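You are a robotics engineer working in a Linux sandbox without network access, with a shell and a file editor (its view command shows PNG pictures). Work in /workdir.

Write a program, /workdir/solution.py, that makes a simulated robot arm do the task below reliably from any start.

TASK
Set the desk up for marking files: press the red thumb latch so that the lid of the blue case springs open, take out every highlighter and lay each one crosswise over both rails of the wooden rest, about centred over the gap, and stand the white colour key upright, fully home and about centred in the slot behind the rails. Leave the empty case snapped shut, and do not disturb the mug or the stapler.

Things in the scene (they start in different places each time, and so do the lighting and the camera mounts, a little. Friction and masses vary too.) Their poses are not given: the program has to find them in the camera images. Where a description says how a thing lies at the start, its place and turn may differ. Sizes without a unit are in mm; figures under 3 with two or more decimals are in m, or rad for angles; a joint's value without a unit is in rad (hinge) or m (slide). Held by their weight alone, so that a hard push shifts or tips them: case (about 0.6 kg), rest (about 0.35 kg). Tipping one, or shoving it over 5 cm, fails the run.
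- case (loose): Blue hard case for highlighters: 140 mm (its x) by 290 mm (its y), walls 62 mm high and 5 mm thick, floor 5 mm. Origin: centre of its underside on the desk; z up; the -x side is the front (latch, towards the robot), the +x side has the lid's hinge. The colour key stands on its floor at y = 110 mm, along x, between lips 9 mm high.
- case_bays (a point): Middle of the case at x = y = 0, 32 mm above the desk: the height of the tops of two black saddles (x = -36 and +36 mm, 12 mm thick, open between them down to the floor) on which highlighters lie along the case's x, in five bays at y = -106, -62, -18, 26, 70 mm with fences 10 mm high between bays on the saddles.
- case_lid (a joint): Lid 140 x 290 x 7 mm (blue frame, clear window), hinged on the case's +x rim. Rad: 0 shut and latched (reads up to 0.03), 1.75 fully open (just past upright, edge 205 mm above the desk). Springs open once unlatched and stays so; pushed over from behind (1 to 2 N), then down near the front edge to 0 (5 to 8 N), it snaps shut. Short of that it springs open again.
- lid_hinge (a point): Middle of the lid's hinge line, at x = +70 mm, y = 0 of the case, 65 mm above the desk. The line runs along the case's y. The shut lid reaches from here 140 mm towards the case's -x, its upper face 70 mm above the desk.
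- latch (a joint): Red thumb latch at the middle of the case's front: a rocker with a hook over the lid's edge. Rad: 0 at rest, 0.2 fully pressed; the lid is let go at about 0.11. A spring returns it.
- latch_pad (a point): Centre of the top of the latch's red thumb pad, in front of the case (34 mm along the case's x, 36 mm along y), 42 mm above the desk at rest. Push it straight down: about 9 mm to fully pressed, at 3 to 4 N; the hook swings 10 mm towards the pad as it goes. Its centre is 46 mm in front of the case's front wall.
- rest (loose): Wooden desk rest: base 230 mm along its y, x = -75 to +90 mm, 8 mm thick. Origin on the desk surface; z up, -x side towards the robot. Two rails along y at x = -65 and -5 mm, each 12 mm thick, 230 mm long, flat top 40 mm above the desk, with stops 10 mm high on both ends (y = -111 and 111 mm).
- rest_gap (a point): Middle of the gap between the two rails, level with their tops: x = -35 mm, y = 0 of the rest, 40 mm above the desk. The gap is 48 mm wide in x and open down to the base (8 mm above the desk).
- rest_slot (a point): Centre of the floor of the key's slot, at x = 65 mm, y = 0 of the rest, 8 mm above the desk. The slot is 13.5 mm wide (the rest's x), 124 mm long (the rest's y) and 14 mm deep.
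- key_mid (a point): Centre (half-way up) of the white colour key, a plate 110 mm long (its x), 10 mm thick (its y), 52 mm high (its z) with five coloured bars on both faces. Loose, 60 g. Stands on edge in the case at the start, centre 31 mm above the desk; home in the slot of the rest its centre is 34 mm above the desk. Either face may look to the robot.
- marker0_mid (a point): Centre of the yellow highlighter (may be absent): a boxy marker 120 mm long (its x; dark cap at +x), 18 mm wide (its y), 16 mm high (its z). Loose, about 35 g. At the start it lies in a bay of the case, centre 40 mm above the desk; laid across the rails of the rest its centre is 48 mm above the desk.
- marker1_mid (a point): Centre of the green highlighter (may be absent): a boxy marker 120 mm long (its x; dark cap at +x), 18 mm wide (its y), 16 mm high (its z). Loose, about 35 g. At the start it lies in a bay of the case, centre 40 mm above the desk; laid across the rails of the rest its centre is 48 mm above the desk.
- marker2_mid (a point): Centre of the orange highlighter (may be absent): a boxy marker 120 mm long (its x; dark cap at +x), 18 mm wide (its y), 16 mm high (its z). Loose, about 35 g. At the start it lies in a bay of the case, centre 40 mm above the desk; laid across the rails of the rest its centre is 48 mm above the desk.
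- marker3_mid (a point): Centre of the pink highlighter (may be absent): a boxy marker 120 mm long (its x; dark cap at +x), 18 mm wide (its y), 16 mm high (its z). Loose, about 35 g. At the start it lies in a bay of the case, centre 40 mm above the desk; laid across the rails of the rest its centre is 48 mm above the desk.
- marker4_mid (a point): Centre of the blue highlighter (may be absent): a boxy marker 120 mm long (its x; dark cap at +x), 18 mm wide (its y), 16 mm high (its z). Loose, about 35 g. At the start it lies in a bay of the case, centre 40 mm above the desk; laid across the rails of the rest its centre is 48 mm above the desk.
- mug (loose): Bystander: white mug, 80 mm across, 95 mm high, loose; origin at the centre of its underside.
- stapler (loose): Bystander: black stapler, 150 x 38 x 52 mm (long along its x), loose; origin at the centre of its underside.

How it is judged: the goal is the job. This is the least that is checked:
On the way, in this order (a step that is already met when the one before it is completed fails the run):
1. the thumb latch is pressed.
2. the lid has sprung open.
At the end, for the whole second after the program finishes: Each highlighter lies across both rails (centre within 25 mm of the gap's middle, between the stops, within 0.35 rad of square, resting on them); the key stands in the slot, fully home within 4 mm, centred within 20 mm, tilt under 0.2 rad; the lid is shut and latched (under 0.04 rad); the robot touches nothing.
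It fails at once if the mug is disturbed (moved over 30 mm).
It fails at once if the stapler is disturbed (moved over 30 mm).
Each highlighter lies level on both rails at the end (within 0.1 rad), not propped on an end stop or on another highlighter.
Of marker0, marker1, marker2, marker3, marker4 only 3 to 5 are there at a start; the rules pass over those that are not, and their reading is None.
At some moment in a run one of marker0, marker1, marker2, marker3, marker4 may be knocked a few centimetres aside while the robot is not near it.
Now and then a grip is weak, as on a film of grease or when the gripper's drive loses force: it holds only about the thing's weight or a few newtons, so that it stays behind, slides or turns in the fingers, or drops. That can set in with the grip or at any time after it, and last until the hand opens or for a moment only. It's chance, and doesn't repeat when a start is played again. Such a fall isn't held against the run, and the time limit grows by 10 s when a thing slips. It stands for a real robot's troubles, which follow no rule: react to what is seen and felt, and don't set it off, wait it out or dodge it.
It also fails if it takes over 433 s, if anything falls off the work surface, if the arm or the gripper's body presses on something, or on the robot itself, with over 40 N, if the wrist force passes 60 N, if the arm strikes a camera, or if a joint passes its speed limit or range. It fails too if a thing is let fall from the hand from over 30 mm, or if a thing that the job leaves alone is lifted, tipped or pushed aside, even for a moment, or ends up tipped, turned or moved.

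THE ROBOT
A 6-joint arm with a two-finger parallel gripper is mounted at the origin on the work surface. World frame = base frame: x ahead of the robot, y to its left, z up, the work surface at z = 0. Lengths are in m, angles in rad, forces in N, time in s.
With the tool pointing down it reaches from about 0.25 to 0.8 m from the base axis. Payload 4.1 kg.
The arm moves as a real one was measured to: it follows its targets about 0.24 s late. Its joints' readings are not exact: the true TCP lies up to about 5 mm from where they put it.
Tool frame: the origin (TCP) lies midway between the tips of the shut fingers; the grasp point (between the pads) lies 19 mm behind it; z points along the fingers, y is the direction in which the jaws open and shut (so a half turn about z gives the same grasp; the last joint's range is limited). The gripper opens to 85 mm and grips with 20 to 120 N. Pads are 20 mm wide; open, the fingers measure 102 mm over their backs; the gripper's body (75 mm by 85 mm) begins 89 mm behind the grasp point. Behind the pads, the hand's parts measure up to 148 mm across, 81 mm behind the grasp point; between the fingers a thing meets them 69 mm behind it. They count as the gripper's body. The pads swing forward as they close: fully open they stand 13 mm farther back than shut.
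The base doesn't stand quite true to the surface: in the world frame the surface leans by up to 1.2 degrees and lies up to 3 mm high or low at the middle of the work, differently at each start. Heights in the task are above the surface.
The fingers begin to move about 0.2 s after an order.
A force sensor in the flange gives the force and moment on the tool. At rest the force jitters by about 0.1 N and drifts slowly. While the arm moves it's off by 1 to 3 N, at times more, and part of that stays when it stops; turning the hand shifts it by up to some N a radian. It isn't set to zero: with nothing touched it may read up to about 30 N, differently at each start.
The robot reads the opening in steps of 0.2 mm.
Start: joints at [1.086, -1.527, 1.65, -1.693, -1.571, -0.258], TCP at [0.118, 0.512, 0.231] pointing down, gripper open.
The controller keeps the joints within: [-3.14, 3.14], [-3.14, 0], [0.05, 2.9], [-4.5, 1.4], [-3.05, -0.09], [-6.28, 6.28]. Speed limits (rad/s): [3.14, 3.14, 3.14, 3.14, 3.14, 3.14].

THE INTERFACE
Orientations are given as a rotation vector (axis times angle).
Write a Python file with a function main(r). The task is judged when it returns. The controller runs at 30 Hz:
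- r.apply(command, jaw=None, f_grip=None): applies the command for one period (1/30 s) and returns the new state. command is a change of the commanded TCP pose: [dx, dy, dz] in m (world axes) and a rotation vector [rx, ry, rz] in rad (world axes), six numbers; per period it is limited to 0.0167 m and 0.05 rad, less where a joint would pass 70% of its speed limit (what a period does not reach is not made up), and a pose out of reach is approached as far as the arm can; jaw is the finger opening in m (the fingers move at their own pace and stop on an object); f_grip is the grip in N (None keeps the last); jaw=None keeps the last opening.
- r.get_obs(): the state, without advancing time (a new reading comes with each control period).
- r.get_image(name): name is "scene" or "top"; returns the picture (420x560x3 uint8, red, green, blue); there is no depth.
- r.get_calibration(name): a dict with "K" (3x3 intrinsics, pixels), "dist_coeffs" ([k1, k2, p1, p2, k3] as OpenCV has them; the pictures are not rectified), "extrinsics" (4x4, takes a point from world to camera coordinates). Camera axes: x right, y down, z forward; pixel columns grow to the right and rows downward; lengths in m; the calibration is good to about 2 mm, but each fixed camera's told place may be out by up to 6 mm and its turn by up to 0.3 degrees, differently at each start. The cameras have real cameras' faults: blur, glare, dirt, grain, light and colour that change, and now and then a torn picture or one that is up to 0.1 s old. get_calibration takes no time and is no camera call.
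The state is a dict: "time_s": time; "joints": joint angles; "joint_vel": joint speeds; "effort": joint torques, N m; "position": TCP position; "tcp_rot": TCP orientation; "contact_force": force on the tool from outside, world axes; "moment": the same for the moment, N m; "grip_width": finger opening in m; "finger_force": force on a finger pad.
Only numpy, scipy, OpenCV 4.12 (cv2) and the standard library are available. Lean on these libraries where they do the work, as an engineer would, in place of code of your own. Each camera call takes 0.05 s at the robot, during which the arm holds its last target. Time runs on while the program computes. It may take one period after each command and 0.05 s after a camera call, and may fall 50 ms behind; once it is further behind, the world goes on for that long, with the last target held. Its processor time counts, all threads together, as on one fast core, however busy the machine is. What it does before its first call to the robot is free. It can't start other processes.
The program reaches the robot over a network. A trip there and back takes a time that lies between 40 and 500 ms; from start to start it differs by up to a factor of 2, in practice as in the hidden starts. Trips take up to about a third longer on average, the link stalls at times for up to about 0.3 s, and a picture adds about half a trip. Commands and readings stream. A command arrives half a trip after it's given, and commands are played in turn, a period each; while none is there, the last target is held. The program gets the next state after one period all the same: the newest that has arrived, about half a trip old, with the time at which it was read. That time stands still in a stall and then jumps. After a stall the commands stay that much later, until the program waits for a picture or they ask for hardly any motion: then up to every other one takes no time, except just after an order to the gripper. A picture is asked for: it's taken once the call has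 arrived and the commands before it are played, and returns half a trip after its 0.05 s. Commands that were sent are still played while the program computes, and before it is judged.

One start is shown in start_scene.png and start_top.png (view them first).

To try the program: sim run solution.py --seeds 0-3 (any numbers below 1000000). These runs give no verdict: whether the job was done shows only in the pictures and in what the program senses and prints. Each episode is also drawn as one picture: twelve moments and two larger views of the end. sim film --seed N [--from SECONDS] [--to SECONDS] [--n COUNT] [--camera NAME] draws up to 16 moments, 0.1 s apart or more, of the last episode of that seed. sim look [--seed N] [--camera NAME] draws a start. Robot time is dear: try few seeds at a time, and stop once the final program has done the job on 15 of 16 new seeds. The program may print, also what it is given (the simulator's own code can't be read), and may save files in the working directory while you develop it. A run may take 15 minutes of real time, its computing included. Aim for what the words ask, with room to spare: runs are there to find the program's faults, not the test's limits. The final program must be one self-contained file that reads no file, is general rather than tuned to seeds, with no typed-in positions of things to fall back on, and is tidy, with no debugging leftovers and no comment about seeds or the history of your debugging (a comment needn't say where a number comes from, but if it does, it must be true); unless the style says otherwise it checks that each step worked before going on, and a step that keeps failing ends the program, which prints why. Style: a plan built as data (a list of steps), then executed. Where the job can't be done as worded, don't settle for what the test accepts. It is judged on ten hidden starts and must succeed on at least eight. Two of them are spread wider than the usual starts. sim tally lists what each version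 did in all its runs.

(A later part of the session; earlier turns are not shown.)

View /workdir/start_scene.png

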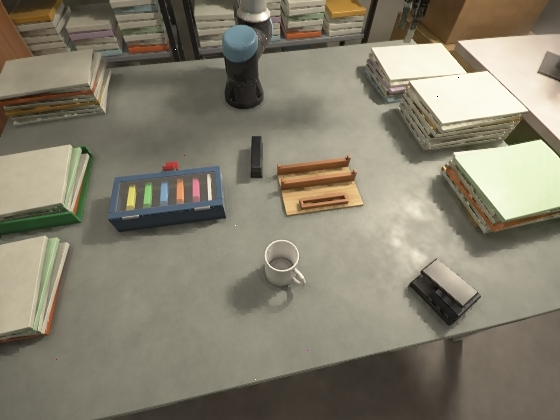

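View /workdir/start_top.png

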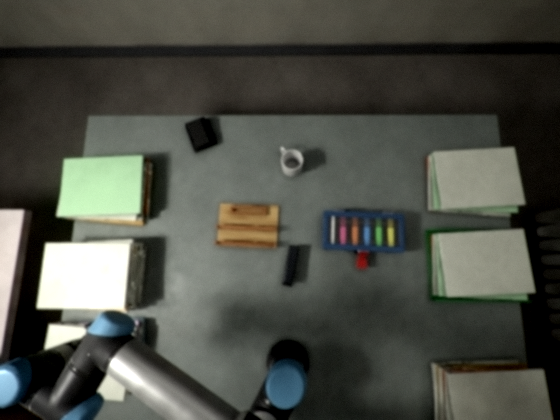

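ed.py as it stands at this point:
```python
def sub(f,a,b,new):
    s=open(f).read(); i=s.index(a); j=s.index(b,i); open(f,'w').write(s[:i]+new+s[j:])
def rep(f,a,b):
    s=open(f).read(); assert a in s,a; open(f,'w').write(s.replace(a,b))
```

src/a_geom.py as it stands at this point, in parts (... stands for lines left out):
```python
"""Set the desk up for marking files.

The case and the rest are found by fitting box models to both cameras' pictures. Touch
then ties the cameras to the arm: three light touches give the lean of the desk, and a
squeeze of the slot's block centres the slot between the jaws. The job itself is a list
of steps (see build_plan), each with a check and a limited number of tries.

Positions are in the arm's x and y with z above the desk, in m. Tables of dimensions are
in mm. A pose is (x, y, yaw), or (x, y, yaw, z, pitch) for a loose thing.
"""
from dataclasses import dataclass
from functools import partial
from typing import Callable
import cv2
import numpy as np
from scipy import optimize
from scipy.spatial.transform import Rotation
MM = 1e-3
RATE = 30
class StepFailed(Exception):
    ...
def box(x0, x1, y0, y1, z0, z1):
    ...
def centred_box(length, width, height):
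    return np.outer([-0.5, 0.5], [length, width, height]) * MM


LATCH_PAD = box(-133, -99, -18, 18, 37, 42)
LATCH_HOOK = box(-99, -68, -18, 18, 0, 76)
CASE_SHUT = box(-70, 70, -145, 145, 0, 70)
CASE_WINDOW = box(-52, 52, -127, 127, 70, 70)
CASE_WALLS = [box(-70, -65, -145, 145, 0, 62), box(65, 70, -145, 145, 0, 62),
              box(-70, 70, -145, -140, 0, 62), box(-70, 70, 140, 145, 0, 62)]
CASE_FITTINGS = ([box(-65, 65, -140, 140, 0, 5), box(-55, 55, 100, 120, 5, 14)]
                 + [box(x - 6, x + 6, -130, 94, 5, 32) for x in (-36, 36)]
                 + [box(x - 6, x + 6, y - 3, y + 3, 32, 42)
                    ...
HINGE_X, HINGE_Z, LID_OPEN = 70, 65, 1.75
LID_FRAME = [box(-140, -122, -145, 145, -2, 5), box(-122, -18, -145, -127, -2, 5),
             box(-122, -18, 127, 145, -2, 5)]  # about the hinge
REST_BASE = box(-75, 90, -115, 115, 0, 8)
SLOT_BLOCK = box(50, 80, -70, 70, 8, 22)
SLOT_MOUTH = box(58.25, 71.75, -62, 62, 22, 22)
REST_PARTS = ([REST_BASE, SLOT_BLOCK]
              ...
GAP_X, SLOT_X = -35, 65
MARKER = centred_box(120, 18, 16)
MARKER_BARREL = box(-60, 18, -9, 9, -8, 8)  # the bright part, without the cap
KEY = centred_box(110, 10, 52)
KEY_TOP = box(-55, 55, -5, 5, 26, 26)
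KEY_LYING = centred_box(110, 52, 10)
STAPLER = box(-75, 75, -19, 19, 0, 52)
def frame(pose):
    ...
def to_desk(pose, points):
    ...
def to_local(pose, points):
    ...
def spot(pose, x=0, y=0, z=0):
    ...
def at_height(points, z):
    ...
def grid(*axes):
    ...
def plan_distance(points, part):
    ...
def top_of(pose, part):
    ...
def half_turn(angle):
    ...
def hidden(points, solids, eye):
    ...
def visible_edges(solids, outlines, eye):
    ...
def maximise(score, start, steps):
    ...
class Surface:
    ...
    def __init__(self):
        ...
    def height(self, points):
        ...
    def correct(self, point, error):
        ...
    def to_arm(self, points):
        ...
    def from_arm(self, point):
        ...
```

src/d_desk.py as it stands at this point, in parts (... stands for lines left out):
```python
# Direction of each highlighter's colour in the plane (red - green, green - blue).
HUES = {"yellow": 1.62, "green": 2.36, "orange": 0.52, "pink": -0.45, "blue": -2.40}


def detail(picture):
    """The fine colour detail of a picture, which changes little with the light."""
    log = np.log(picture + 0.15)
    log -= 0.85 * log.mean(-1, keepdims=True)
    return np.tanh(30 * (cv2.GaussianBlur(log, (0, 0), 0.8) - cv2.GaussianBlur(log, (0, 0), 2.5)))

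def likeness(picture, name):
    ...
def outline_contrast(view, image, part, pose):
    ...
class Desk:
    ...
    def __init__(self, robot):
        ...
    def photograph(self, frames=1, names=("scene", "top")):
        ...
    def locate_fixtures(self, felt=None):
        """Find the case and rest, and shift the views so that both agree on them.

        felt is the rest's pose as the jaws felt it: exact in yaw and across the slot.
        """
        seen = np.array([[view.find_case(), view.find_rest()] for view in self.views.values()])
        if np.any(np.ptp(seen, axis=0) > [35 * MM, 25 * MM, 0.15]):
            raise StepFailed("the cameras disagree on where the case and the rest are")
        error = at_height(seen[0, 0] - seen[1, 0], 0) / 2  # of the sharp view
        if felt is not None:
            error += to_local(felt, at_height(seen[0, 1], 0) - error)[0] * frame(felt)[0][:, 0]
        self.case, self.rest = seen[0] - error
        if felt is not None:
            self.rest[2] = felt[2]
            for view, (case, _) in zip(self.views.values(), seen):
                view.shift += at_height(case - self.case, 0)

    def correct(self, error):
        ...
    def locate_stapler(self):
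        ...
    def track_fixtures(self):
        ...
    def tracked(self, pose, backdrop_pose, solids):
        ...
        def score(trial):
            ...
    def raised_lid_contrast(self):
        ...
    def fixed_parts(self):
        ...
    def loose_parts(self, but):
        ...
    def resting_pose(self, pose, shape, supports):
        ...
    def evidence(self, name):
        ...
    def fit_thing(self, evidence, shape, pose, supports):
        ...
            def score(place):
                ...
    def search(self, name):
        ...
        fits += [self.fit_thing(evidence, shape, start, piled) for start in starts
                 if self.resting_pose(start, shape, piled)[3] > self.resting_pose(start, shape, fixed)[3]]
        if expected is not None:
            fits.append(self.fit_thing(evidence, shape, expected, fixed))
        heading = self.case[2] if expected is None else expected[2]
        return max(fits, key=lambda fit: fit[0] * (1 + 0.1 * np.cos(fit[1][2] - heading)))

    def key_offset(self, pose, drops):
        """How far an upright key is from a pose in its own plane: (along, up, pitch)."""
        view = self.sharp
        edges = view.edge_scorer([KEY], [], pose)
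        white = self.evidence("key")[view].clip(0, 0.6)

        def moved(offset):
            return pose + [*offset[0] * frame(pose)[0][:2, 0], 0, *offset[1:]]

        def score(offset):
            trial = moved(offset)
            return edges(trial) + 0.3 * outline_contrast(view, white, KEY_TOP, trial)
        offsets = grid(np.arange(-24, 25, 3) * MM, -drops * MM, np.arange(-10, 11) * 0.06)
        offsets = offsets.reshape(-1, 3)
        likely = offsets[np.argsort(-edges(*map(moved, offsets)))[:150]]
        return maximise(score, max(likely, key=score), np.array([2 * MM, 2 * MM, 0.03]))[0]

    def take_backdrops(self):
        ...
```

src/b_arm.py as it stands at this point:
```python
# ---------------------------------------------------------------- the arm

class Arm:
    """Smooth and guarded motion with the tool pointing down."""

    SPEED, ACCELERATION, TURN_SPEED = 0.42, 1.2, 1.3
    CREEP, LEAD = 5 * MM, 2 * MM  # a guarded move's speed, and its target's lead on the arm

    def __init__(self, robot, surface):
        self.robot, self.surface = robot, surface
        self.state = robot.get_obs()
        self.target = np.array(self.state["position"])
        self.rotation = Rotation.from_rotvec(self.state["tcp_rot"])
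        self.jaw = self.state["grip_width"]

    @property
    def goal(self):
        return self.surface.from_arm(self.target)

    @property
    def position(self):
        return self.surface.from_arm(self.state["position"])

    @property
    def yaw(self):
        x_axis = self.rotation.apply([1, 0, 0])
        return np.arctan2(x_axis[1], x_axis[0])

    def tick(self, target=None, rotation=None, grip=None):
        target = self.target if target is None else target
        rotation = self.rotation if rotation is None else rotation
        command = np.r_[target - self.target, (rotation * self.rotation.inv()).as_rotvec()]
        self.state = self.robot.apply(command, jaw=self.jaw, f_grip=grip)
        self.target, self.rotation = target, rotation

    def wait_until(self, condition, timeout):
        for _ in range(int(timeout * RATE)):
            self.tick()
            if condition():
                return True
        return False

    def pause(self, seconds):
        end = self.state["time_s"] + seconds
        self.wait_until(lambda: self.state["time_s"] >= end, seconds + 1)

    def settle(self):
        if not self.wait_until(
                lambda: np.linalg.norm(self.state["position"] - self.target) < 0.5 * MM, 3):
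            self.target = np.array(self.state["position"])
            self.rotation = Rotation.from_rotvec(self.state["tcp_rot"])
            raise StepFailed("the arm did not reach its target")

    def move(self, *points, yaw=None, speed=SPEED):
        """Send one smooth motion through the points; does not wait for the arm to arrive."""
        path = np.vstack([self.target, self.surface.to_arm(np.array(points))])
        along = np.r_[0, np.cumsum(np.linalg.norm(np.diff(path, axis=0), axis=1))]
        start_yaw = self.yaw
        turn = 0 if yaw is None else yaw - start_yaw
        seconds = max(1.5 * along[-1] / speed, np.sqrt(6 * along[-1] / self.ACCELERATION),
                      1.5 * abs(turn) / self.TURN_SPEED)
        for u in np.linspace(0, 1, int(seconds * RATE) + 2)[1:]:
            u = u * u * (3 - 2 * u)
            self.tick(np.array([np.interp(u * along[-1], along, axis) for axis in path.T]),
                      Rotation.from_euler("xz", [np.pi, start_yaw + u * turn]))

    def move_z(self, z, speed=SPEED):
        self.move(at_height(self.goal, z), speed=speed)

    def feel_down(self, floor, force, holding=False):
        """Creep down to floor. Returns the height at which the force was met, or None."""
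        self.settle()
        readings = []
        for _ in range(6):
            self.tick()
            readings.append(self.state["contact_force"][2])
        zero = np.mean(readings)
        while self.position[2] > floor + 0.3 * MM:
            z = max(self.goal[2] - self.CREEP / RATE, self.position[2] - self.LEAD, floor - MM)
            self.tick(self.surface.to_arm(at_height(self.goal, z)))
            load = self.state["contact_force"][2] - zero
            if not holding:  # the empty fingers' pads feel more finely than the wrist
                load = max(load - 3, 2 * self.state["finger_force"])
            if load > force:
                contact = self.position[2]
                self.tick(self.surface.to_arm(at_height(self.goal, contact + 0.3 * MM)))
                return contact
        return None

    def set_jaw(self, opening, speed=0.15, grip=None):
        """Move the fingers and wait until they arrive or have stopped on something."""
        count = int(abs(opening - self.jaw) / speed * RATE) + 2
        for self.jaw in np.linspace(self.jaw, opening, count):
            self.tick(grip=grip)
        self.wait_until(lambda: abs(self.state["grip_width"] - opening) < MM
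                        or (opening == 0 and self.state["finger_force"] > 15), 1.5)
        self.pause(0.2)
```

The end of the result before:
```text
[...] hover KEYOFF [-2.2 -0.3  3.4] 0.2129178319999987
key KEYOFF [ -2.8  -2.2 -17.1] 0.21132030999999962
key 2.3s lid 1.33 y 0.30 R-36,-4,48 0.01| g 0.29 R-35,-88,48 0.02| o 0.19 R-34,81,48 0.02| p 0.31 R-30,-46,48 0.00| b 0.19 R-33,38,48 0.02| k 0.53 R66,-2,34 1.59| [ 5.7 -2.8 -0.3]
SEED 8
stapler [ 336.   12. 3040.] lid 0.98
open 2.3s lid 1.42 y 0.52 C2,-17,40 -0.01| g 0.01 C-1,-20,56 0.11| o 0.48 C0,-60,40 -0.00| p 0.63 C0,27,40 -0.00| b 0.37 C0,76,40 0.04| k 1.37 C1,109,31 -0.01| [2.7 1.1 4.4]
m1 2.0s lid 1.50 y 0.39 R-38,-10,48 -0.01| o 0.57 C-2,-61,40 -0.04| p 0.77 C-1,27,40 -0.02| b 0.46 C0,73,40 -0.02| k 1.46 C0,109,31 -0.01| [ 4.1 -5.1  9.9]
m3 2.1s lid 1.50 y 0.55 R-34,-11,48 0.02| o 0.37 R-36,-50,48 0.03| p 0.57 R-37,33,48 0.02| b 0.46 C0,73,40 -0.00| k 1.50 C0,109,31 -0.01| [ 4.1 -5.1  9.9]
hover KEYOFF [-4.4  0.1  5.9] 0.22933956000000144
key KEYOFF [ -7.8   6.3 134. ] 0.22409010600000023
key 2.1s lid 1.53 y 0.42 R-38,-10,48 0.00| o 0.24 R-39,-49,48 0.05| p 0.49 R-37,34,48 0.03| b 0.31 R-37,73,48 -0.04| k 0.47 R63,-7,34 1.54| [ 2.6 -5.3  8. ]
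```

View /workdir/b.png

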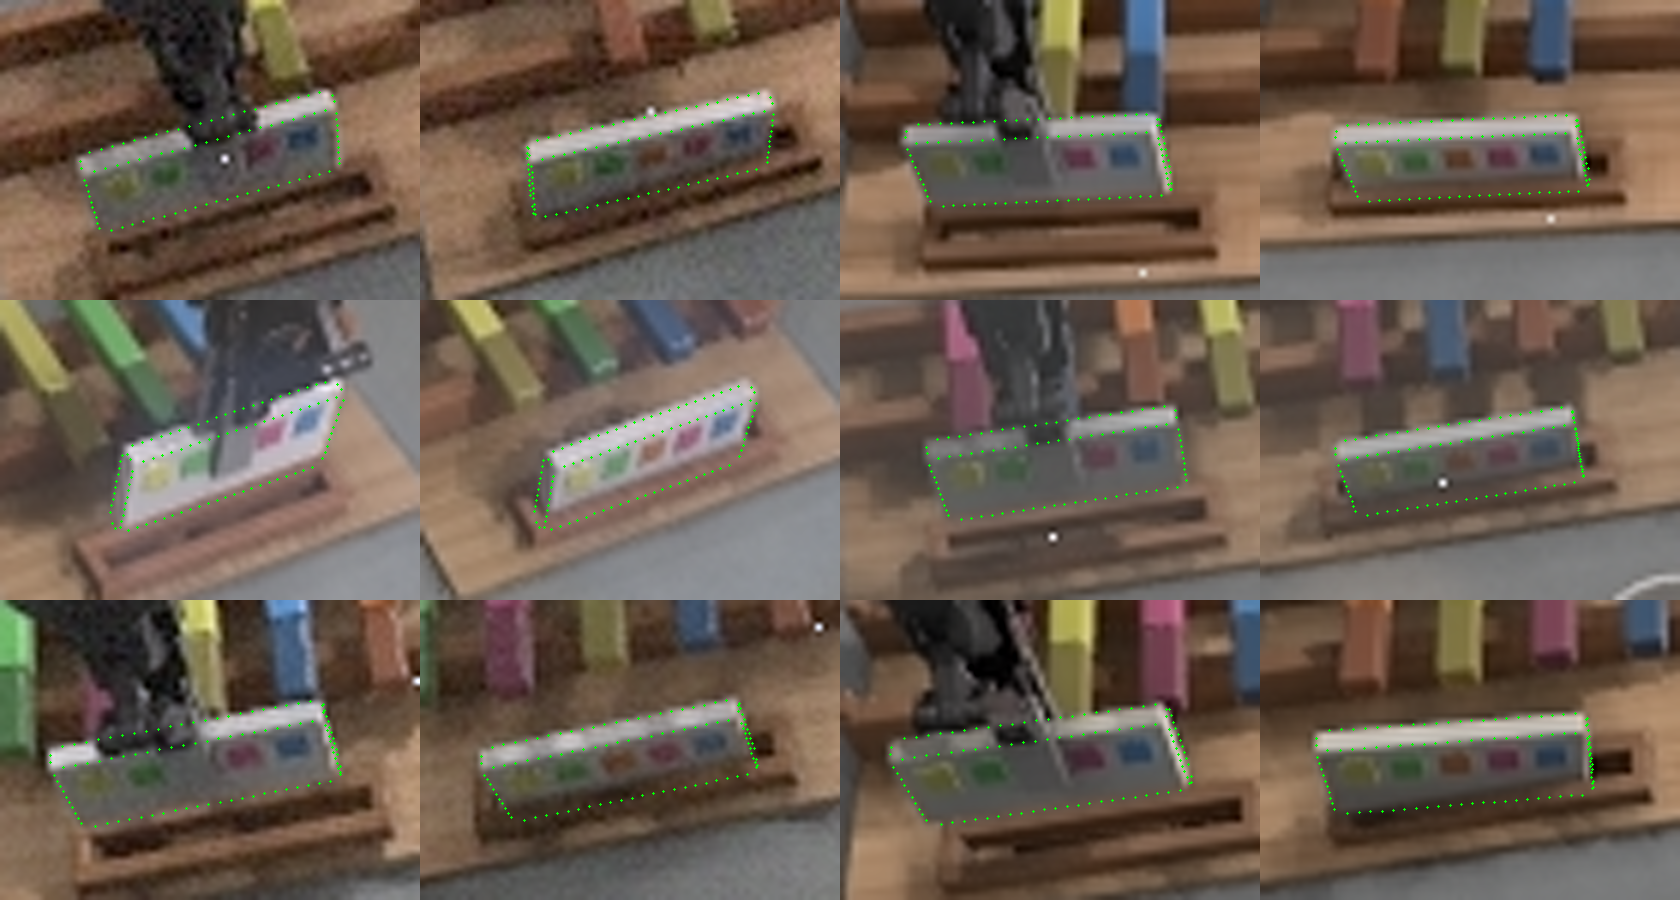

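```bash
cd /workdir; python3 - <<'E'
from ed import *
A='src/b_arm.py'; D='src/d_desk.py'
rep('src/a_geom.py',"y - 3, y + 3, 32, 42","y - 7, y + 7, 32, 42")
rep(D,"        error = at_height(seen[0, 0] - seen[1, 0], 0) / 2  # of the sharp view\n","""        apart = seen[0] - seen[1]  # in the top view the rails' shadows blur the rest's x
        error = np.array([apart[0, 0], apart[:, 1].mean(), 0]) / 2  # of the sharp view
""")
rep(D,"    def key_offset",'''    def locate_things(self, names):
        for name in names:
            score, pose = self.search(name)
            if score > FAINTEST:
                self.things[name] = pose
                self.unseen.discard(name)
            else:
                self.unseen.add(name)
        key, home = self.things.get("key"), self.key_home()
        if key is not None and np.allclose(to_local(home, spot(key)), 0, atol=[25 * MM, 8 * MM, 20 * MM]):
            self.things["key"] = self.upright_key(home, np.arange(-3, 19, 3))

    def key_home(self):
        return np.r_[spot(self.rest, SLOT_X)[:2], self.rest[2] + np.pi / 2, 34 * MM, 0]

    def key_offset''')
rep(D,'''key_offset(self, pose, drops):
        """How far an upright key is from a pose in its own plane: (along, up, pitch)."""''','''upright_key(self, pose, rises):
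        """The pose of a key known to be in the plane of the given one, some mm of rises higher."""''')
rep(D,"-drops * MM","rises * MM")
rep(D,"return maximise(score, max(likely, key=score), np.array([2 * MM, 2 * MM, 0.03]))[0]","return moved(maximise(score, max(likely, key=score), np.array([2 * MM, 2 * MM, 0.03]))[0])")
rep(D,'"blue": -2.40}\n','"blue": -2.40}\nFAINTEST = 0.04  # the least outline contrast that counts as seeing a thing\n')
rep(A,"TURN_SPEED = 0.42, 1.2, 1.3","TURN_SPEED = 0.45, 1.2, 1.9")
rep(A,"        seconds = max(","""        nearest = np.linalg.norm(np.linspace(path[:-1], path[1:], 20)[..., :2], axis=-1).min()
        swing = along[-1] / nearest  # bounds the base's turn, which the wrist has to undo
        seconds = max(""")
rep(A,"1.5 * abs(turn) / self.TURN_SPEED)","1.5 * max(abs(turn) + swing, 1.4 * abs(turn)) / self.TURN_SPEED)")
rep(A,"    def tick(",'''    @property
    def holding(self):
        return self.jaw == 0 and self.state["grip_width"] > 4 * MM

    def tick(''')
rep(A,"floor, force, holding=False","floor, force, by_wrist=False")
rep(A,"if not holding: ","if not by_wrist: ")
E
cat > src/e_job.py <<'E'
# ---------------------------------------------------------------- the job

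ABOVE_LID = 228 * MM     # the finger tips clear the open lid
ABOVE_THINGS = 108 * MM  # a thing this high clears all but the open lid
GRIP = 50
FINGER = 8.5 * MM        # a finger's thickness at the pad
RAIL_PLACES = np.array([0, 42, -42, 84, -84]) * MM


@dataclass
class Grasp:
    tip: np.ndarray    # where the TCP goes
    yaw: float
    opening: float
    along: float       # how far from the thing's centre, along the tool's x
    merit: float       # the fingers' clearance, less a little for an off-centre grip
    guard: tuple       # the heights between which a finger might land on something


class Job:
    """The actions and checks that the plan is made of."""

    def __init__(self, robot):
        self.desk = Desk(robot)
        self.arm = Arm(robot, self.desk.surface)
        self.out_of_view = self.arm.goal
        self.just_laid = None  # name and pose of a highlighter let go since the last look
        self.corrections = 0

    # Getting about

    def travel(self, point, yaw=None, height=ABOVE_THINGS):
        """Rise, then go to above the point, round the front of the lid unless higher than it."""
        self.arm.move_z(max(height, self.arm.goal[2]))
        height = self.arm.goal[2]
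        path = to_local(self.desk.case, np.linspace(self.arm.goal, at_height(point, height), 30))
        if height < ABOVE_LID - MM:
            beyond_lid = np.maximum(abs(path[1:-1, 1]) - 200 * MM, 0)
            path[1:-1, 0] = np.minimum(path[1:-1, 0], -15 * MM + 2 * beyond_lid)
        self.arm.move(*to_desk(self.desk.case, path), yaw=yaw)

    def withdraw(self):
        """Take the arm out of the cameras' way."""
        for _ in range(3):
            self.travel(self.out_of_view, height=ABOVE_LID)
            try:
                return self.arm.settle()
            except StepFailed as error:
                print(error)
        raise StepFailed("the arm cannot get out of the cameras' way")

    def look(self, names=None):
        self.withdraw()
        self.desk.photograph()
        self.desk.track_fixtures()
        self.desk.locate_things(names or list(self.desk.things))
        if self.just_laid:
            self.learn_from(*self.just_laid)
            self.just_laid = None

    def learn_from(self, name, laid):
        """A highlighter seen beside where the arm laid it shows the views' error along the rails."""
        rails = frame(self.desk.rest)[0][:, 1]
        error = (spot(self.desk.things[name]) - spot(laid)) @ rails
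        if self.is_laid(name) and abs(error) < (4 if self.corrections else 10) * MM:
            self.corrections += 1
            self.desk.correct(error * rails / self.corrections)

    # Getting to know the desk

    def find_fixtures(self):
        self.desk.photograph(frames=3)
        self.desk.locate_fixtures()

    def feel_height(self, fixture, place, reach):
        """Touch a known point (mm) of the case or rest, searching reach mm up and down."""
        pose = getattr(self.desk, fixture)
        point = spot(pose, *place)
        self.arm.jaw = 0
        self.travel(point, pose[2])
        self.arm.move_z(point[2] + reach * MM)
        contact = self.arm.feel_down(point[2] - reach * MM, force=3)
        if contact is None:
            raise StepFailed(f"felt nothing where the {fixture} should be")
        self.desk.surface.correct(point, contact - point[2])
        self.arm.move_z(ABOVE_THINGS)

    def feel_slot(self):
        """Squeeze the slot's block, which centres it between the jaws, and see where that is."""
        arm, desk = self.arm, self.desk
        desk.locate_fixtures()
        arm.jaw = 60 * MM
        self.travel(spot(desk.rest, SLOT_X), desk.rest[2] + np.pi / 2)
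        arm.move_z(22 * MM)
        if arm.feel_down(11.5 * MM, force=2) is not None:
            raise StepFailed("a finger landed on the slot's block")
        arm.set_jaw(0, speed=0.04, grip=GRIP)
        width = arm.state["grip_width"]
        arm.set_jaw(45 * MM, speed=0.06)
        self.withdraw()
        desk.photograph(frames=3)
        if not 25 * MM < width < 31 * MM:
            raise StepFailed("the jaws did not close on the slot's block")
        desk.locate_fixtures(felt=desk.rest)
        desk.locate_stapler()
        desk.take_backdrops()

    def count_contents(self):
        self.desk.photograph(frames=3)
        self.desk.take_backdrops()
        self.desk.locate_things([*HUES, "key"])
        if "key" in self.desk.unseen or len(self.markers()) < 3:
            raise StepFailed(f"saw only {list(self.desk.things)} in the case")

    # The lid

    def lid_is_open(self):
        return self.desk.raised_lid_contrast() > 1.12

    def press_latch(self):
        self.arm.jaw = 0
        self.travel(spot(self.desk.case, -119), self.desk.case[2])
        self.arm.move_z(46 * MM)
        self.arm.feel_down(32 * MM, force=9)
        self.arm.pause(0.7)
        self.look()

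    def shut_lid(self):
        """Push the lid over from behind along its arc, then press it home beside the hook."""
        arm, case = self.arm, self.desk.case
        y = -np.copysign(32, case[1])
        arm.jaw = 0
        self.travel(spot(case, 124, y), case[2], ABOVE_LID)
        arm.move_z(185 * MM)
        arm.settle()
        arc = [spot(case, HINGE_X - radius * np.cos(angle) + 5 * np.sin(angle) + 10, y,
                    HINGE_Z + radius * np.sin(angle) + 5 * np.cos(angle))
               for angle, radius in np.linspace((1.65, 120), (0.1, 128), 25)]
        arm.move(*arc, speed=0.09)
        arm.feel_down(70 * MM, force=18, by_wrist=True)
        arm.pause(0.3)
        arm.move_z(90 * MM, speed=0.04)
        self.look()

    # Picking up

    def plan_grasp(self, name):
        """The grasp across a thing that leaves the fingers most room."""
        pose, shape = self.desk.things[name], KEY if name == "key" else MARKER
        yaw = half_turn(pose[2])
        obstacles = [(where[:3], part, top_of(where, part))
                     for where, part in self.desk.fixed_parts() + self.desk.loose_parts(but=name)
                     if plan_distance(to_local(where[:3], spot(pose)), part) < 90 * MM]
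        tops = np.array([0] + [top for *_, top in obstacles])
        pad = grid(np.linspace(-10, 10, 5) * MM, [0, FINGER / 2, FINGER], [0]).reshape(-1, 3)
        grasps = []
        for x, left, right in grid(np.arange(-36, 37, 6), [3, 6, 9], [3, 6, 9]).reshape(-1, 3) * MM:
            centre = to_desk(pose, [x, 0, 0])
            z = max(centre[2] - 6 * MM, 2 * MM)
            sides = np.vstack([pad + [0, shape[1, 1] + left, 0], -pad - [0, shape[1, 1] + right, 0]])
            fingers = to_desk((*centre[:2], pose[2]), sides)
            gaps = np.array([0] + [plan_distance(to_local(where, fingers), part).min()
                                   for where, part, _ in obstacles])
            clearance = min(left, right, *gaps[tops > z])
            levels = [centre[2] + shape[1, 2], *tops[(gaps < 12 * MM) & (tops > z - 5 * MM)]]
            doubt = (3 if self.is_seated(name) else 12) * MM
            tip = at_height(to_desk(pose, [x, (left - right) / 2, 0]), z)
            grasps.append(Grasp(
                tip, yaw, 2 * shape[1, 1] + left + right, x * np.cos(pose[2] - yaw),
                clearance + 0.02 * (left + right) - 0.12 * abs(x),
                (max(levels) + doubt, max(min(levels) - doubt - 2 * MM, z))))
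        return max(grasps, key=lambda grasp: grasp.merit)

    def is_seated(self, name):
        """Whether a thing lies square in the case at the height of its seat."""
        pose, case = self.desk.things[name], self.desk.case
        return (plan_distance(to_local(case, spot(pose)), CASE_WINDOW) < 0
                and abs(pose[3] - (31 if name == "key" else 40) * MM) < MM
                and abs(half_turn(pose[2] - case[2])) < 0.13)

    def pick(self, name):
        """Grip a thing. Returns the grasp as it was made."""
        arm, grasp = self.arm, self.plan_grasp(name)
        width = 2 * (KEY if name == "key" else MARKER)[1, 1]
        if self.is_seated(name):
            grasp.yaw = self.desk.case[2]
        arm.jaw = grasp.opening
        self.travel(grasp.tip, grasp.yaw, ABOVE_LID)
        for aside in (0, 5, -5):
            arm.move_z(grasp.guard[0])
            arm.move(at_height(spot((*grasp.tip[:2], grasp.yaw), y=aside), grasp.guard[0]))
            contact = arm.feel_down(grasp.guard[1], force=2)
            if contact is None:
                arm.move_z(grasp.tip[2], speed=0.05)
                break
            if contact < grasp.tip[2] + 7 * MM:
                arm.move_z(contact + 2 * MM)
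                break
        else:
            raise StepFailed(f"the fingers found no room beside the {name} thing")
        arm.settle()
        arm.set_jaw(0, speed=0.06, grip=GRIP)
        felt, force = arm.state["grip_width"], arm.state["finger_force"]
        if not -7 * MM < felt - width < 3 * MM or force < GRIP / 3:
            arm.set_jaw(grasp.opening)
            raise StepFailed(f"no sound grip on the {name} thing: {felt / MM:.0f} mm, {force:.0f} N")
        grasp.tip = arm.goal
        return grasp

    def carry(self, name, point, yaw, height):
        self.arm.move_z(height, speed=0.15)
        self.arm.settle()
        self.check_hold(name)
        self.travel(point, yaw, height)
        self.arm.settle()
        self.check_hold(name)

    def check_hold(self, name):
        if not self.arm.holding:
            raise StepFailed(f"the {name} thing slipped out of the fingers")

    def release(self, opening):
        self.arm.set_jaw(opening, speed=0.05)
        self.arm.move_z(self.arm.goal[2] + 30 * MM, speed=0.1)

    # The highlighters

    def markers(self):
        return [name for name in self.desk.things if name != "key"]

    def rail_crossings(self, name):
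        """The rest's y at the two ends of a highlighter."""
        ends = to_desk(self.desk.things[name], [[-55 * MM, 0, 0], [55 * MM, 0, 0]])
        return to_local(self.desk.rest, ends)[:, 1]

    def is_on_rails(self, name):
        pose, rest = self.desk.things[name], self.desk.rest
        return (name not in self.desk.unseen
                and abs(to_local(rest, spot(pose))[0] - GAP_X * MM) < 15 * MM
                and abs(half_turn(pose[2] - rest[2])) < 0.2
                and abs(self.rail_crossings(name)).max() < 97 * MM
                and abs(pose[3] - 48 * MM) < 2 * MM)

    def is_laid(self, name):
        """Whether a highlighter lies well across both rails, clear of the stops and the others."""
        return self.is_on_rails(name) and all(
            abs(np.mean(self.rail_crossings(name) - self.rail_crossings(other))) > 15 * MM
            for other in self.markers() if other != name and self.is_on_rails(other))

    def markers_laid(self, count=len(HUES)):
        return sum(map(self.is_laid, self.markers())) >= min(count, len(self.markers()))

    def free_place(self, name):
        """The rest's y for a highlighter: a regular place if one is free, else the widest gap."""
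        places = np.r_[RAIL_PLACES, np.arange(-88, 89, 2) * MM]
        lines = to_desk(self.desk.rest, grid((GAP_X + np.arange(-60, 61, 10)) * MM, places, [0]))
        room = np.full(len(places), 27 * MM)
        for pose, part in self.desk.loose_parts(but=name):
            if top_of(pose, part) > 36 * MM:
                room = np.minimum(room, plan_distance(to_local(pose[:3], lines), part).min((0, 2)))
        return places[room.argmax()]

    def lay_marker(self):
        """Lay one more highlighter on the rails, first any that is in the way there."""
        arm, desk = self.arm, self.desk

        def urgency(name):
            pose = desk.things[name]
            on_rest = plan_distance(to_local(desk.rest, spot(pose)), REST_BASE) < 20 * MM
            merit = self.plan_grasp(name).merit
            return merit > 0, on_rest, merit + 0.2 * pose[3]
        waiting = [n for n in self.markers() if not self.is_laid(n) and n not in desk.unseen]
        if not waiting:
            raise StepFailed("a highlighter is nowhere to be seen")
        name = max(waiting, key=urgency)
        pose, y = desk.things[name], self.free_place(name)
        grasp = self.pick(name)
        laid = np.r_[spot(desk.rest, GAP_X, y / MM)[:2], pose[2] - grasp.yaw + desk.rest[2], 48 * MM, 0]
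        self.carry(name, spot(desk.rest, GAP_X + grasp.along / MM, y / MM), desk.rest[2],
                   ABOVE_THINGS + 90 * MM * abs(np.sin(pose[4])))
        touchdown = grasp.tip[2] + laid[3] - pose[3] + 36 * MM * abs(np.tan(pose[4]))
        arm.move_z(touchdown + (11 if self.is_seated(name) else 20) * MM)  # it may have slid down
        arm.feel_down(38 * MM, force=3, by_wrist=True)
        desk.things[name] = laid
        self.check_hold(name)
        self.release(26 * MM)
        self.just_laid = name, laid.copy()
        self.look()

    # The key

    def key_is_home(self):
        key = self.desk.things["key"]
        offset = to_local(self.desk.key_home(), spot(key))
        return ("key" not in self.desk.unseen and abs(key[4]) < 0.06
                and np.all(abs(offset) < np.array([11, 3, 6]) * MM) and offset[2] < 3 * MM)

    def stand_key(self):
        """Hold the key over the slot, see how it sits in the fingers, and feel it in."""
        arm, desk = self.arm, self.desk
        home, source = desk.key_home(), desk.things["key"]
        grasp = self.pick("key")
        self.carry("key", spot(home, grasp.along / MM), home[2], ABOVE_THINGS + 25 * MM)
        arm.move_z(74 * MM)
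        arm.settle()
        desk.photograph(names=["scene"])
        rise = arm.goal[2] + source[3] - grasp.tip[2] - home[3]
        held = desk.upright_key(home + [0, 0, 0, rise, 0], np.arange(-27, 10, 3))
        corners = to_desk(held, np.array([[-55, 0, -26], [55, 0, -26]]) * MM)
        aim = (*(arm.goal + spot(home) - corners.mean(0))[:2], desk.rest[2])
        at_rim = arm.goal[2] - corners[:, 2].min() + SLOT_BLOCK[1, 2]
        for x, y in ((0, 0), (2, 0), (-2, 0), (0, 5), (0, -5), (4, 0), (-4, 0)):
            arm.move(at_height(spot(aim, x, y), at_rim + 6 * MM), speed=0.1)
            contact = arm.feel_down(max(at_rim - 20 * MM, 24 * MM), force=5, by_wrist=True)
            self.check_hold("key")
            if contact is None or contact < at_rim - 7 * MM:
                desk.things["key"] = home
                break
            arm.move_z(at_rim + 6 * MM)
        else:
            print("the key did not go in; putting it back")
            self.carry("key", grasp.tip, grasp.yaw, ABOVE_THINGS + 25 * MM)
            arm.move_z(grasp.tip[2] + 30 * MM)
            arm.feel_down(grasp.tip[2], force=5, by_wrist=True)
        self.release(24 * MM)
        self.look()

    # The whole

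    def all_set_out(self):
        return self.markers_laid() and self.key_is_home()

    def put_right(self):
        if self.markers_laid():
            self.stand_key()
        else:
            self.lay_marker()


# ---------------------------------------------------------------- the plan

@dataclass
class Step:
    name: str
    act: Callable             # raises StepFailed when it notices that it has gone wrong
    done: Callable = None     # the goal, if a look at the desk can tell it; else act's own checks
    recover: Callable = None  # run after a try that went wrong
    tries: int = 3


def build_plan(job):
    touches = [("the lid", "case", (-55, 45, 70), 18), ("the front rail", "rest", (-65, 0, 40), 18),
               ("the slot's block", "rest", (SLOT_X, 0, 22), 7)]
    return [
        Step("find the case and the rest", job.find_fixtures),
        *[Step(f"touch {what}", partial(job.feel_height, *where)) for what, *where in touches],
        Step("feel for the slot", job.feel_slot),
        Step("press the latch", job.press_latch, job.lid_is_open, job.look),
        Step("see what is in the case", job.count_contents),
        *[Step(f"lay highlighter {n}", job.lay_marker, partial(job.markers_laid, n), job.look, 5)
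          for n in range(1, len(HUES) + 1)],
        Step("stand the key in the slot", job.stand_key, job.key_is_home, job.look, 4),
        Step("check the rest before shutting", job.put_right, job.all_set_out, job.look, 4),
        Step("shut the lid", job.shut_lid, lambda: not job.lid_is_open(), job.look),
        Step("check the rest at the end", job.put_right, job.all_set_out, job.look, 4),
    ]


def run_step(step):
    """Try a step until it is done. Returns None, or why it keeps failing."""
    if step.done and step.done():
        return None
    for _ in range(step.tries):
        try:
            step.act()
            if not step.done:
                return None
            reason = "the pictures do not show it done"
        except StepFailed as error:
            reason = str(error)
            if step.recover:
                step.recover()
        if step.done and step.done():
            return None
        print(f"{step.name}: {reason}")
    return reason


def main(r):
    cv2.setNumThreads(1)
    job = Job(r)
    for step in build_plan(job):
        reason = run_step(step)
        if reason:
            print(f"Stopped: '{step.name}' failed {step.tries} times; {reason}.")
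            return
    print(f"Done: highlighters {', '.join(job.markers())} laid, key in the slot, case shut.")
E
cat > src/z_dev.txt <<'E'

import pickle,os
_main=main
def main(r):
    np.set_printoptions(precision=1,suppress=True,linewidth=220)
    rec=[];log=[];J=[];sc={}
    def wrap(c,n,after):
        f=getattr(c,n)
        def g(s,*a,**k):
            v=f(s,*a,**k); after(s,v,*a,**k); return v
        setattr(c,n,g)
    wrap(Job,'__init__',lambda s,v,*a:J.append(s))
    T=lambda:'%.0f'%J[0].arm.state['time_s']
    wrap(Desk,'search',lambda s,v,n:sc.__setitem__(n,v[0]))
    def loc(D,v,names):
        out=[]
        for n in names:
            if n not in D.things: out.append(f'({n[0]} {sc[n]:.3f})'); continue
            p=D.things[n]; h,H=min((('C',D.case),('R',D.rest)),key=lambda f:np.linalg.norm(f[1][:2]-p[:2])); l=to_local(H,spot(p))*1e3
            out.append(f'{n[0]} {sc[n]:.2f} {h}{l[0]:.0f},{l[1]:.0f},{l[2]:.0f} {np.angle(np.exp(1j*(p[2]-H[2]))):.2f}'+(f' p{p[4]:.2f}' if abs(p[4])>.005 else '')+'|')
        print('#',T(),'lid %.2f'%D.raised_lid_contrast(),*out,*[t+str((a-b)*1e3) for t,a,b in zip('CR',(D.case,D.rest),D.backdrop_poses) if abs(a-b).max()>1e-6])
        rb=D.robot; D.robot=None; rec.append((T(),pickle.dumps({**{k:v for k,v in D.__dict__.items() if k not in('views','sharp','surface','backdrops')},'plane':D.surface.plane,'V':{k:(v.shift,v.picture.astype(np.float16),D.backdrops[v].astype(np.float16)) for k,v in D.views.items()}}))); D.robot=rb
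    wrap(Desk,'locate_things',loc)
    wrap(Desk,'correct',lambda s,v,e:print('# corr %.1f'%(e[1]*1e3)))
    wrap(Arm,'feel_down',lambda s,v,f,**k:print('# feel',T(),'%.1f'%(f*1e3),v and '%.1f'%(v*1e3),'w%.1f f%.0f'%(s.state['grip_width']*1e3,s.state['finger_force'])))
    wrap(Arm,'tick',lambda s,v,*a,**k:log.append(np.r_[s.state['time_s'],s.position,s.state['contact_force'],s.state['grip_width'],s.state['finger_force'],s.jaw]))
    #HOOK
    try: _main(r)
    finally: pickle.dump(dict(rec=rec,log=np.array(log),cal={c:r.get_calibration(c) for c in('scene','top')}),open('rec/SEED.pkl','wb'))
E
cat > dev.sh <<'E'
#!/bin/bash
# usage: dev.sh seeds...   (HOOK=file inserts fault-injection code)
cat src/[a-e]_*.py > solution.py
for s in "$@"; do (cat solution.py; sed -e "s/SEED/r$s/" -e "/#HOOK/r ${HOOK:-/dev/null}" src/z_dev.txt) > dev.py; sim run dev.py --seeds $s > rec/r$s.txt 2>&1; grep -v '^ *#\|printed\|^1 run' rec/r$s.txt; grep ' lid ' rec/r$s.txt | tail -1; done
E
chmod +x dev.sh; time ./dev.sh 0 1 8 10; cat rec/r1.txt
```

```text
seed 0: ran (187.47 s, 12.54 s of it while the program computed)
  peaks (forces smoothed over 0.04 s; joint_speed as a share of its limit): {'wrist_N': 20.99, 'joint_speed': 0.58}
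    Done: highlighters yellow, orange, blue laid, key in the slot, case shut.
seed 0 drawn, picture: /workdir/pics/film_32_0.png
    # 184 lid 0.96 y 0.25 R-40,-4,48 -0.02| o 0.18 R-36,44,48 -0.03| b 0.19 R-39,-42,48 0.00| k 0.45 R65,1,33 1.57 p-0.03| C[ 4.1 15.8 28.4]
seed 1: ran (238.22 s, 18.07 s of it while the program computed)
  peaks (forces smoothed over 0.04 s; joint_speed as a share of its limit): {'wrist_N': 19.21, 'joint_speed': 0.51}
    lay highlighter 1: the yellow thing slipped out of the fingers
    Done: highlighters yellow, orange, pink, blue laid, key in the slot, case shut.
seed 1 drawn, picture: /workdir/pics/film_33_1.png
    # 234 lid 0.96 y 0.35 R-36,-41,48 -0.02| o 0.23 R-32,-1,48 -0.01| p 0.32 R-34,83,48 -0.04| b 0.24 R-37,40,48 -0.07| k 0.61 R65,0,33 1.57|
seed 8: ran (252.27 s, 18.23 s of it while the program computed)
  peaks (forces smoothed over 0.04 s; joint_speed as a share of its limit): {'wrist_N': 19.91, 'joint_speed': 0.56}
    lay highlighter 1: no sound grip on the orange thing: 17 mm, 15 N
    Done: highlighters yellow, orange, pink, blue laid, key in the slot, case shut.
seed 8 drawn, picture: /workdir/pics/film_34_8.png
    # 248 lid 0.98 y 0.42 R-44,-42,48 0.01| o 0.22 R-43,-5,48 0.04| p 0.54 R-41,43,48 -0.00| b 0.34 R-41,84,48 -0.02| k 0.81 R65,-1,33 1.57 p-0.01| C[  1.9 -14.   10.6]
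seed 10: ran (225.07 s, 15.98 s of it while the program computed)
  peaks (forces smoothed over 0.04 s; joint_speed as a share of its limit): {'wrist_N': 16.92, 'joint_speed': 0.58}
    Done: highlighters green, orange, pink, blue laid, key in the slot, case shut.
seed 10 drawn, picture: /workdir/pics/film_35_10.png
    # 221 lid 0.98 g 0.32 R-37,1,48 0.01| o 0.21 R-37,42,48 -0.00| p 0.28 R-37,-42,48 0.02| b 0.20 R-36,83,48 -0.03| k 0.58 R65,1,31 1.57 p-0.02|
seed 1: ran (238.22 s, 18.07 s of it while the program computed)
  peaks (forces smoothed over 0.04 s; joint_speed as a share of its limit): {'wrist_N': 19.21, 'joint_speed': 0.51}
  printed:
    # feel 12 52.0 71.8 w-0.0 f3
    # feel 21 22.0 39.5 w0.0 f3
    # feel 26 15.0 20.1 w0.0 f3
    # feel 34 11.5 None w59.9 f0
    # feel 54 32.0 33.5 w-0.0 f6
    # 59 lid 1.41 C[3.1 0.5 3.5]
    # 59 lid 1.41 y 0.35 C1,25,40 -0.01| (g 0.029) o 0.28 C4,-63,40 -0.01| p 0.33 C3,70,40 -0.04| b 0.26 C4,-20,40 -0.00| k 0.64 C3,109,31 -0.01|
    # feel 71 43.0 None w36.1 f0
    # 79 lid 1.41 y 0.35 C1,25,40 0.01| o 0.28 C4,-63,40 -0.01| p 0.33 C3,69,40 -0.04| b 0.26 C4,-19,40 0.01| k 0.62 C3,109,31 -0.01|
    lay highlighter 1: the yellow thing slipped out of the fingers
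    # feel 89 43.0 None w36.1 f0
    # feel 99 38.0 42.3 w14.4 f50
    # 104 lid 1.42 y 0.35 C1,25,40 0.01| o 0.22 R-33,-0,48 -0.00| p 0.32 C3,70,40 -0.04| b 0.25 C3,-19,40 0.01| k 0.63 C3,109,31 -0.01|
    # corr -0.3
    # feel 114 43.0 None w36.1 f0
    # feel 125 38.0 42.3 w14.4 f50
    # 130 lid 1.42 y 0.35 C1,25,40 0.01| o 0.23 R-33,-1,48 -0.01| p 0.33 C3,70,40 -0.04| b 0.24 R-38,39,48 -0.07| k 0.63 C3,109,31 -0.01|
    # corr -1.3
    # feel 139 43.0 None w36.1 f0
    # feel 151 38.0 None w17.0 f16
    # 156 lid 1.42 y 0.35 R-35,-41,48 -0.01| o 0.23 R-33,-1,48 -0.01| p 0.33 C3,71,40 -0.01| b 0.24 R-36,39,48 -0.07| k 0.63 C3,109,31 -0.01|
    # corr 0.3
    # feel 167 43.0 None w36.1 f0
    # feel 178 38.0 42.5 w14.4 f50
    # 183 lid 1.42 y 0.35 R-36,-41,48 -0.02| o 0.23 R-33,-1,48 -0.01| p 0.33 R-35,84,48 -0.03| b 0.24 R-38,40,48 -0.07| k 0.61 C3,110,31 -0.01|
    # corr -0.1
    # feel 193 52.0 None w28.0 f0
    # feel 209 24.0 28.4 w7.5 f51
    # 214 lid 1.47 y 0.35 R-36,-41,48 -0.02| o 0.24 R-33,-1,48 -0.01| p 0.32 R-34,83,48 -0.04| b 0.24 R-39,40,48 -0.07| k 0.61 R65,0,34 1.57 p-0.01|
    # feel 229 70.0 None w0.0 f0
    # 234 lid 0.96 y 0.35 R-36,-41,48 -0.02| o 0.23 R-32,-1,48 -0.01| p 0.32 R-34,83,48 -0.04| b 0.24 R-37,40,48 -0.07| k 0.61 R65,0,33 1.57|
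    Done: highlighters yellow, orange, pink, blue laid, key in the slot, case shut.
seed 1 drawn, picture: /workdir/pics/film_33_1.png
1 run

real	15m29.441s
user	0m0.125s
sys	0m0.097s
```

View /workdir/pics/film_34_8.png

```bash
cd /workdir; grep ' lid \|corr' rec/r8.txt rec/r0.txt -h; cat > weak.py <<'E'
import pickle,sys,numpy as np
for s in sys.argv[1:]:
    L=pickle.load(open(f'rec/r{s}.pkl','rb'))['log']
    h=(L[:,9]==0)&(L[:,7]>.004)&(L[:,7]<.021); e=np.flatnonzero(np.diff(np.r_[0,h,0])).reshape(-1,2)
    for a,b in e:
        if b-a>25 and (L[a+18:b,8].min()<40 or L[min(b,len(L)-1),9]==0): print(s,'t%.0f'%L[a,0],' '.join('%.0f/%.0f'%(l[3]*1e3,l[8]) for l in L[a+15:b:20]),'LOST' if L[min(b,len(L)-1),9]==0 else '')
E
python3 weak.py 0 1 8 10; python3 -c "
import pickle,numpy as np
np.set_printoptions(precision=1,suppress=True,linewidth=200)
L=pickle.load(open('rec/r8.pkl','rb'))['log']; print((L[L[:,0]>L[-1,0]-15][:380:10]*[1,1e3,1e3,1e3,1,1,1,1e3,1,1])[:,:9])"
```

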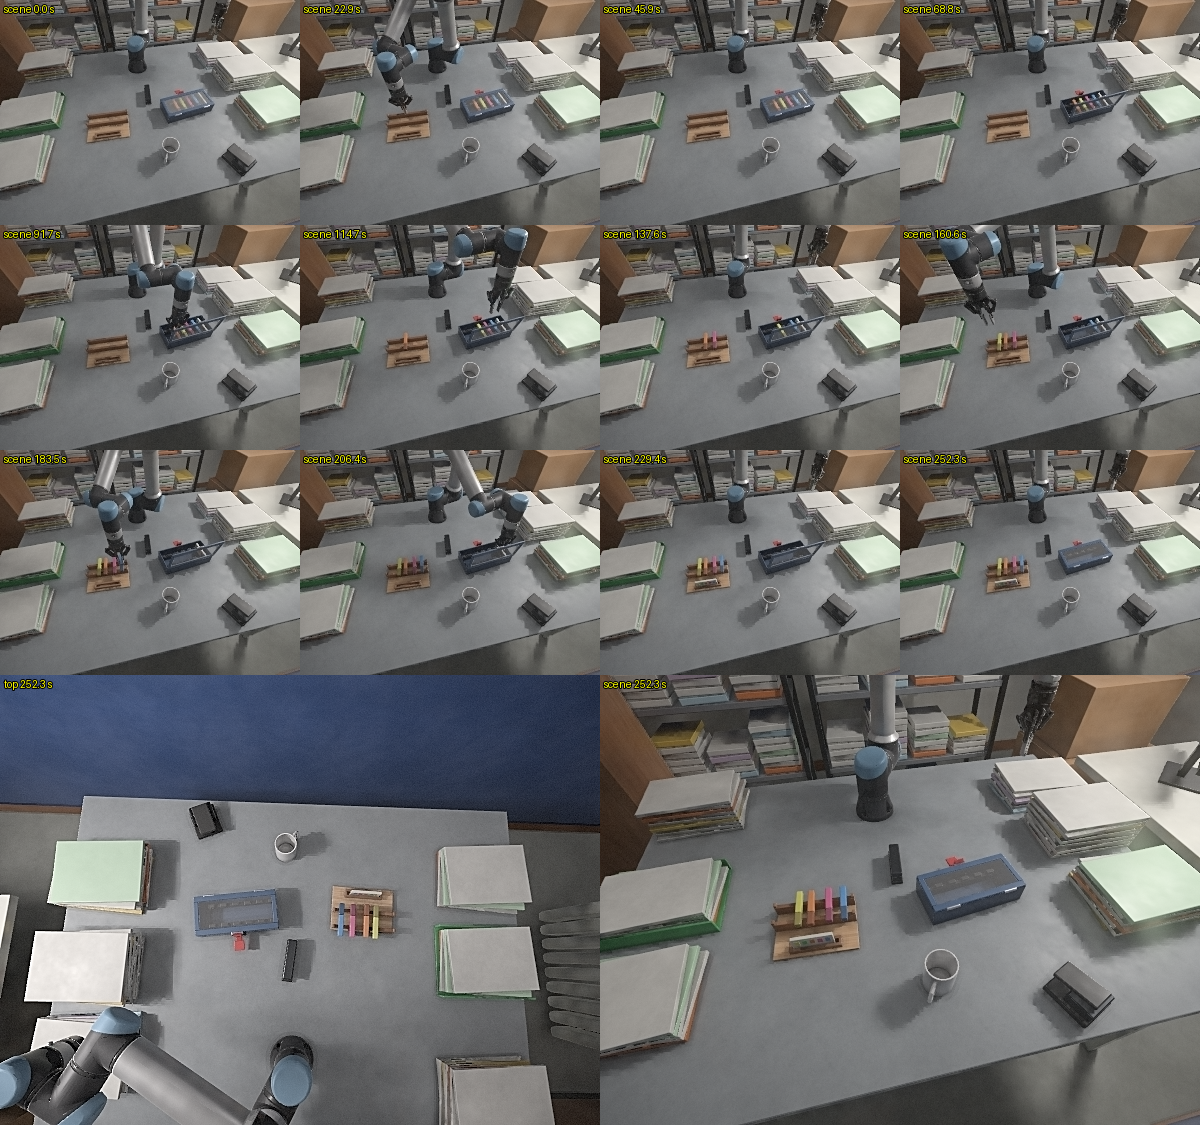

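```text
    # 62 lid 1.50 C[1.8 1.4 6.7]
    # 62 lid 1.46 y 0.48 C1,-16,40 -0.01| (g 0.010) o 0.56 C0,-60,40 0.01| p 0.71 C1,27,40 -0.02| b 0.43 C2,75,40 0.00| k 1.41 C2,109,31 -0.02|
    # 82 lid 1.56 y 0.47 C5,-16,40 0.00| o 0.42 C2,-62,40 0.01| p 0.57 C2,28,40 0.02| b 0.31 C4,76,40 0.09| k 1.25 C3,109,31 -0.00| C[-0.7 -5.8 -1.1]
    # 109 lid 1.55 y 0.49 C5,-16,40 0.00| o 0.23 R-39,-8,48 0.02| p 0.57 C2,28,40 0.00| b 0.32 C6,74,40 0.04| k 1.22 C3,109,31 -0.01| C[  0.4 -13.3   3.2]
    # corr -8.3
    # 137 lid 1.58 y 0.51 C5,-16,40 0.00| o 0.23 R-36,-5,48 0.01| p 0.48 R-40,43,48 -0.00| b 0.33 C5,74,40 0.03| k 1.23 C3,109,31 -0.00| C[  0.4 -13.3   3.2]
    # corr 0.3
    # 164 lid 1.60 y 0.44 R-44,-42,48 -0.00| o 0.35 R-39,-7,48 0.01| p 0.56 R-39,43,48 0.01| b 0.46 C3,74,40 0.02| k 1.41 C3,109,31 -0.00| C[  0.4 -13.3   3.2]
    # corr -0.1
    # 193 lid 1.60 y 0.42 R-44,-42,48 0.03| o 0.22 R-40,-5,48 0.00| p 0.53 R-40,44,48 0.01| b 0.33 R-42,84,48 -0.03| k 1.25 C3,110,31 -0.00| C[  0.4 -13.3   3.2]
    # corr -0.1
    # 228 lid 1.49 y 0.45 R-41,-43,48 -0.03| o 0.41 R-39,-7,48 0.01| p 0.63 R-39,43,48 0.02| b 0.36 R-37,82,48 -0.05| k 0.84 R65,-1,33 1.57 p-0.01| C[  1.9 -14.   10.6]
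    # 248 lid 0.98 y 0.42 R-44,-42,48 0.01| o 0.22 R-43,-5,48 0.04| p 0.54 R-41,43,48 -0.00| b 0.34 R-41,84,48 -0.02| k 0.81 R65,-1,33 1.57 p-0.01| C[  1.9 -14.   10.6]
    # 55 lid 1.29 C[ 6.6 -0.6  5.8]
    # 55 lid 1.28 y 0.20 C-7,-60,40 -0.00| (g 0.013) o 0.17 C-6,29,40 0.00| (p 0.018) b 0.09 C-3,76,40 -0.00| k 0.74 C-4,111,31 3.13|
    # 82 lid 1.19 y 0.24 R-41,-3,48 -0.02| o 0.17 C-8,27,40 -0.03| b 0.09 C-4,75,40 0.03| k 0.77 C-3,109,31 3.11| C[ 1.7  2.5 24. ]
    # corr -3.2
    # 108 lid 1.19 y 0.25 R-42,-3,48 -0.02| o 0.18 R-36,44,48 -0.03| b 0.09 C-4,74,40 -0.04| k 0.77 C-3,109,31 3.11| C[ 3.   7.2 25.9]
    # corr 1.1
    # 135 lid 1.21 y 0.25 R-39,-4,48 -0.02| o 0.17 R-36,45,48 -0.02| b 0.19 R-38,-43,48 0.00| k 0.73 C-2,110,31 3.11| C[ 4.6 13.1 33.9]
    # corr -0.3
    # 166 lid 1.19 y 0.25 R-42,-4,48 -0.02| o 0.17 R-36,45,48 -0.01| b 0.19 R-37,-43,48 0.00| k 0.58 R65,1,33 1.57 p-0.03| C[ 5.8 16.8 41.8]
    # 184 lid 0.96 y 0.25 R-40,-4,48 -0.02| o 0.18 R-36,44,48 -0.03| b 0.19 R-39,-42,48 0.00| k 0.45 R65,1,33 1.57 p-0.03| C[ 4.1 15.8 28.4]
0 t119 34/14 79/14 108/14 108/14 108/14 108/14 108/14 72/14 53/14 52/14 49/14 47/14 44/15 41/14 39/14 
1 t73 34/1 LOST
1 t141 34/49 73/49 108/49 108/49 108/15 108/15 107/15 55/15 53/15 51/15 48/15 45/15 42/15 40/15 
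[[233.  562.8 240.8 228.6  -2.4   6.2   2.5   0.    0. ]
 [233.3 616.8 205.9 227.9  -1.2   6.    3.6   0.    0. ]
 [233.6 625.9 200.1 208.9  -2.    5.6   4.8   0.    0. ]
 [234.  626.5 199.5 187.4  -1.8   6.4   2.4   0.    0. ]
 [234.3 626.6 199.5 185.1  -2.5   5.9   3.2   0.    0. ]
 [234.7 626.5 199.5 185.   -2.1   5.9   3.1   0.    0. ]
 [235.  623.1 199.  184.9  -2.2   5.1   3.    0.    0. ]
 [235.3 611.7 197.5 184.6  -1.    5.4   3.1   0.    0. ]
 [235.7 594.1 195.2 185.   -1.5   6.6   3.6   0.    0.2]
 [236.  570.  192.  185.2  -0.9   6.2   3.1   0.    0.2]
 [236.3 543.9 188.5 180.5  -1.4   6.2   3.6   0.    0.2]
 [236.6 523.7 185.9 172.2  -1.6   6.4   3.1   0.    0.2]
 [237.  495.4 182.1 152.3  -2.    6.1   2.9   0.    0.2]
 [237.3 477.5 179.7 131.2  -1.1   5.    3.4   0.    0.2]
 [237.7 466.2 178.3 110.9  -1.1   5.2   3.9   0.    0.2]
 [238.  460.5 177.5  95.5  -1.8   5.9   4.8   0.    0.3]
 [238.3 457.8 177.2  85.2  -1.3   6.    4.1   0.    0.3]
 [238.7 457.3 177.1  82.9  -1.1   5.5   4.1   0.    0.3]
 [239.  457.3 177.1  82.8  -1.2   5.5   4.4   0.    0.3]
 [239.3 457.3 177.1  82.6  -1.7   5.6   4.4   0.    0.3]
 [239.6 457.2 177.1  81.4  -1.9   5.3   4.8   0.    0.3]
 [240.  457.2 177.   80.2  -2.7   5.3   6.1  -0.    0.8]
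 [240.3 457.2 177.1  79.3  -3.8   5.5  10.1  -0.    2.7]
 [240.7 457.4 177.1  78.3  -5.    5.2  14.2  -0.    4.9]
 [241.  457.6 177.1  77.9  -5.4   5.2  18.1  -0.    6.7]
 [241.3 457.4 177.1  76.6  -1.5   6.1   7.3  -0.    1.9]
 [241.7 457.4 177.1  75.7  -2.2   5.5   6.7  -0.    1.6]
 [242.  457.3 177.1  74.5  -2.    5.7   5.6  -0.    0.8]
 [242.2 457.2 177.   73.7  -2.6   5.4   6.3  -0.    1.2]
 [242.6 457.2 177.   72.5  -2.7   5.8   4.6  -0.    0.5]
 [243.  457.2 177.1  71.8  -2.3   5.5   3.5   0.    0. ]
 [243.3 457.2 177.1  70.8  -2.4   5.5   4.2   0.    0.3]
 [243.7 457.3 177.1  69.8  -5.6   5.1  12.7   0.    4.6]
 [244.  457.5 177.1  69.7  -6.4   4.9  16.8   0.    6.5]
 [244.3 457.3 177.1  70.6  -1.8   5.8   3.2  -0.    0.3]
 [244.6 457.2 177.1  76.7  -2.3   5.5   2.8   0.    0. ]
 [245.  457.2 177.1  88.5  -1.7   5.5   2.7   0.    0. ]
 [245.3 457.1 177.  101.6  -0.6   6.    1.5   0.    0. ]]
```

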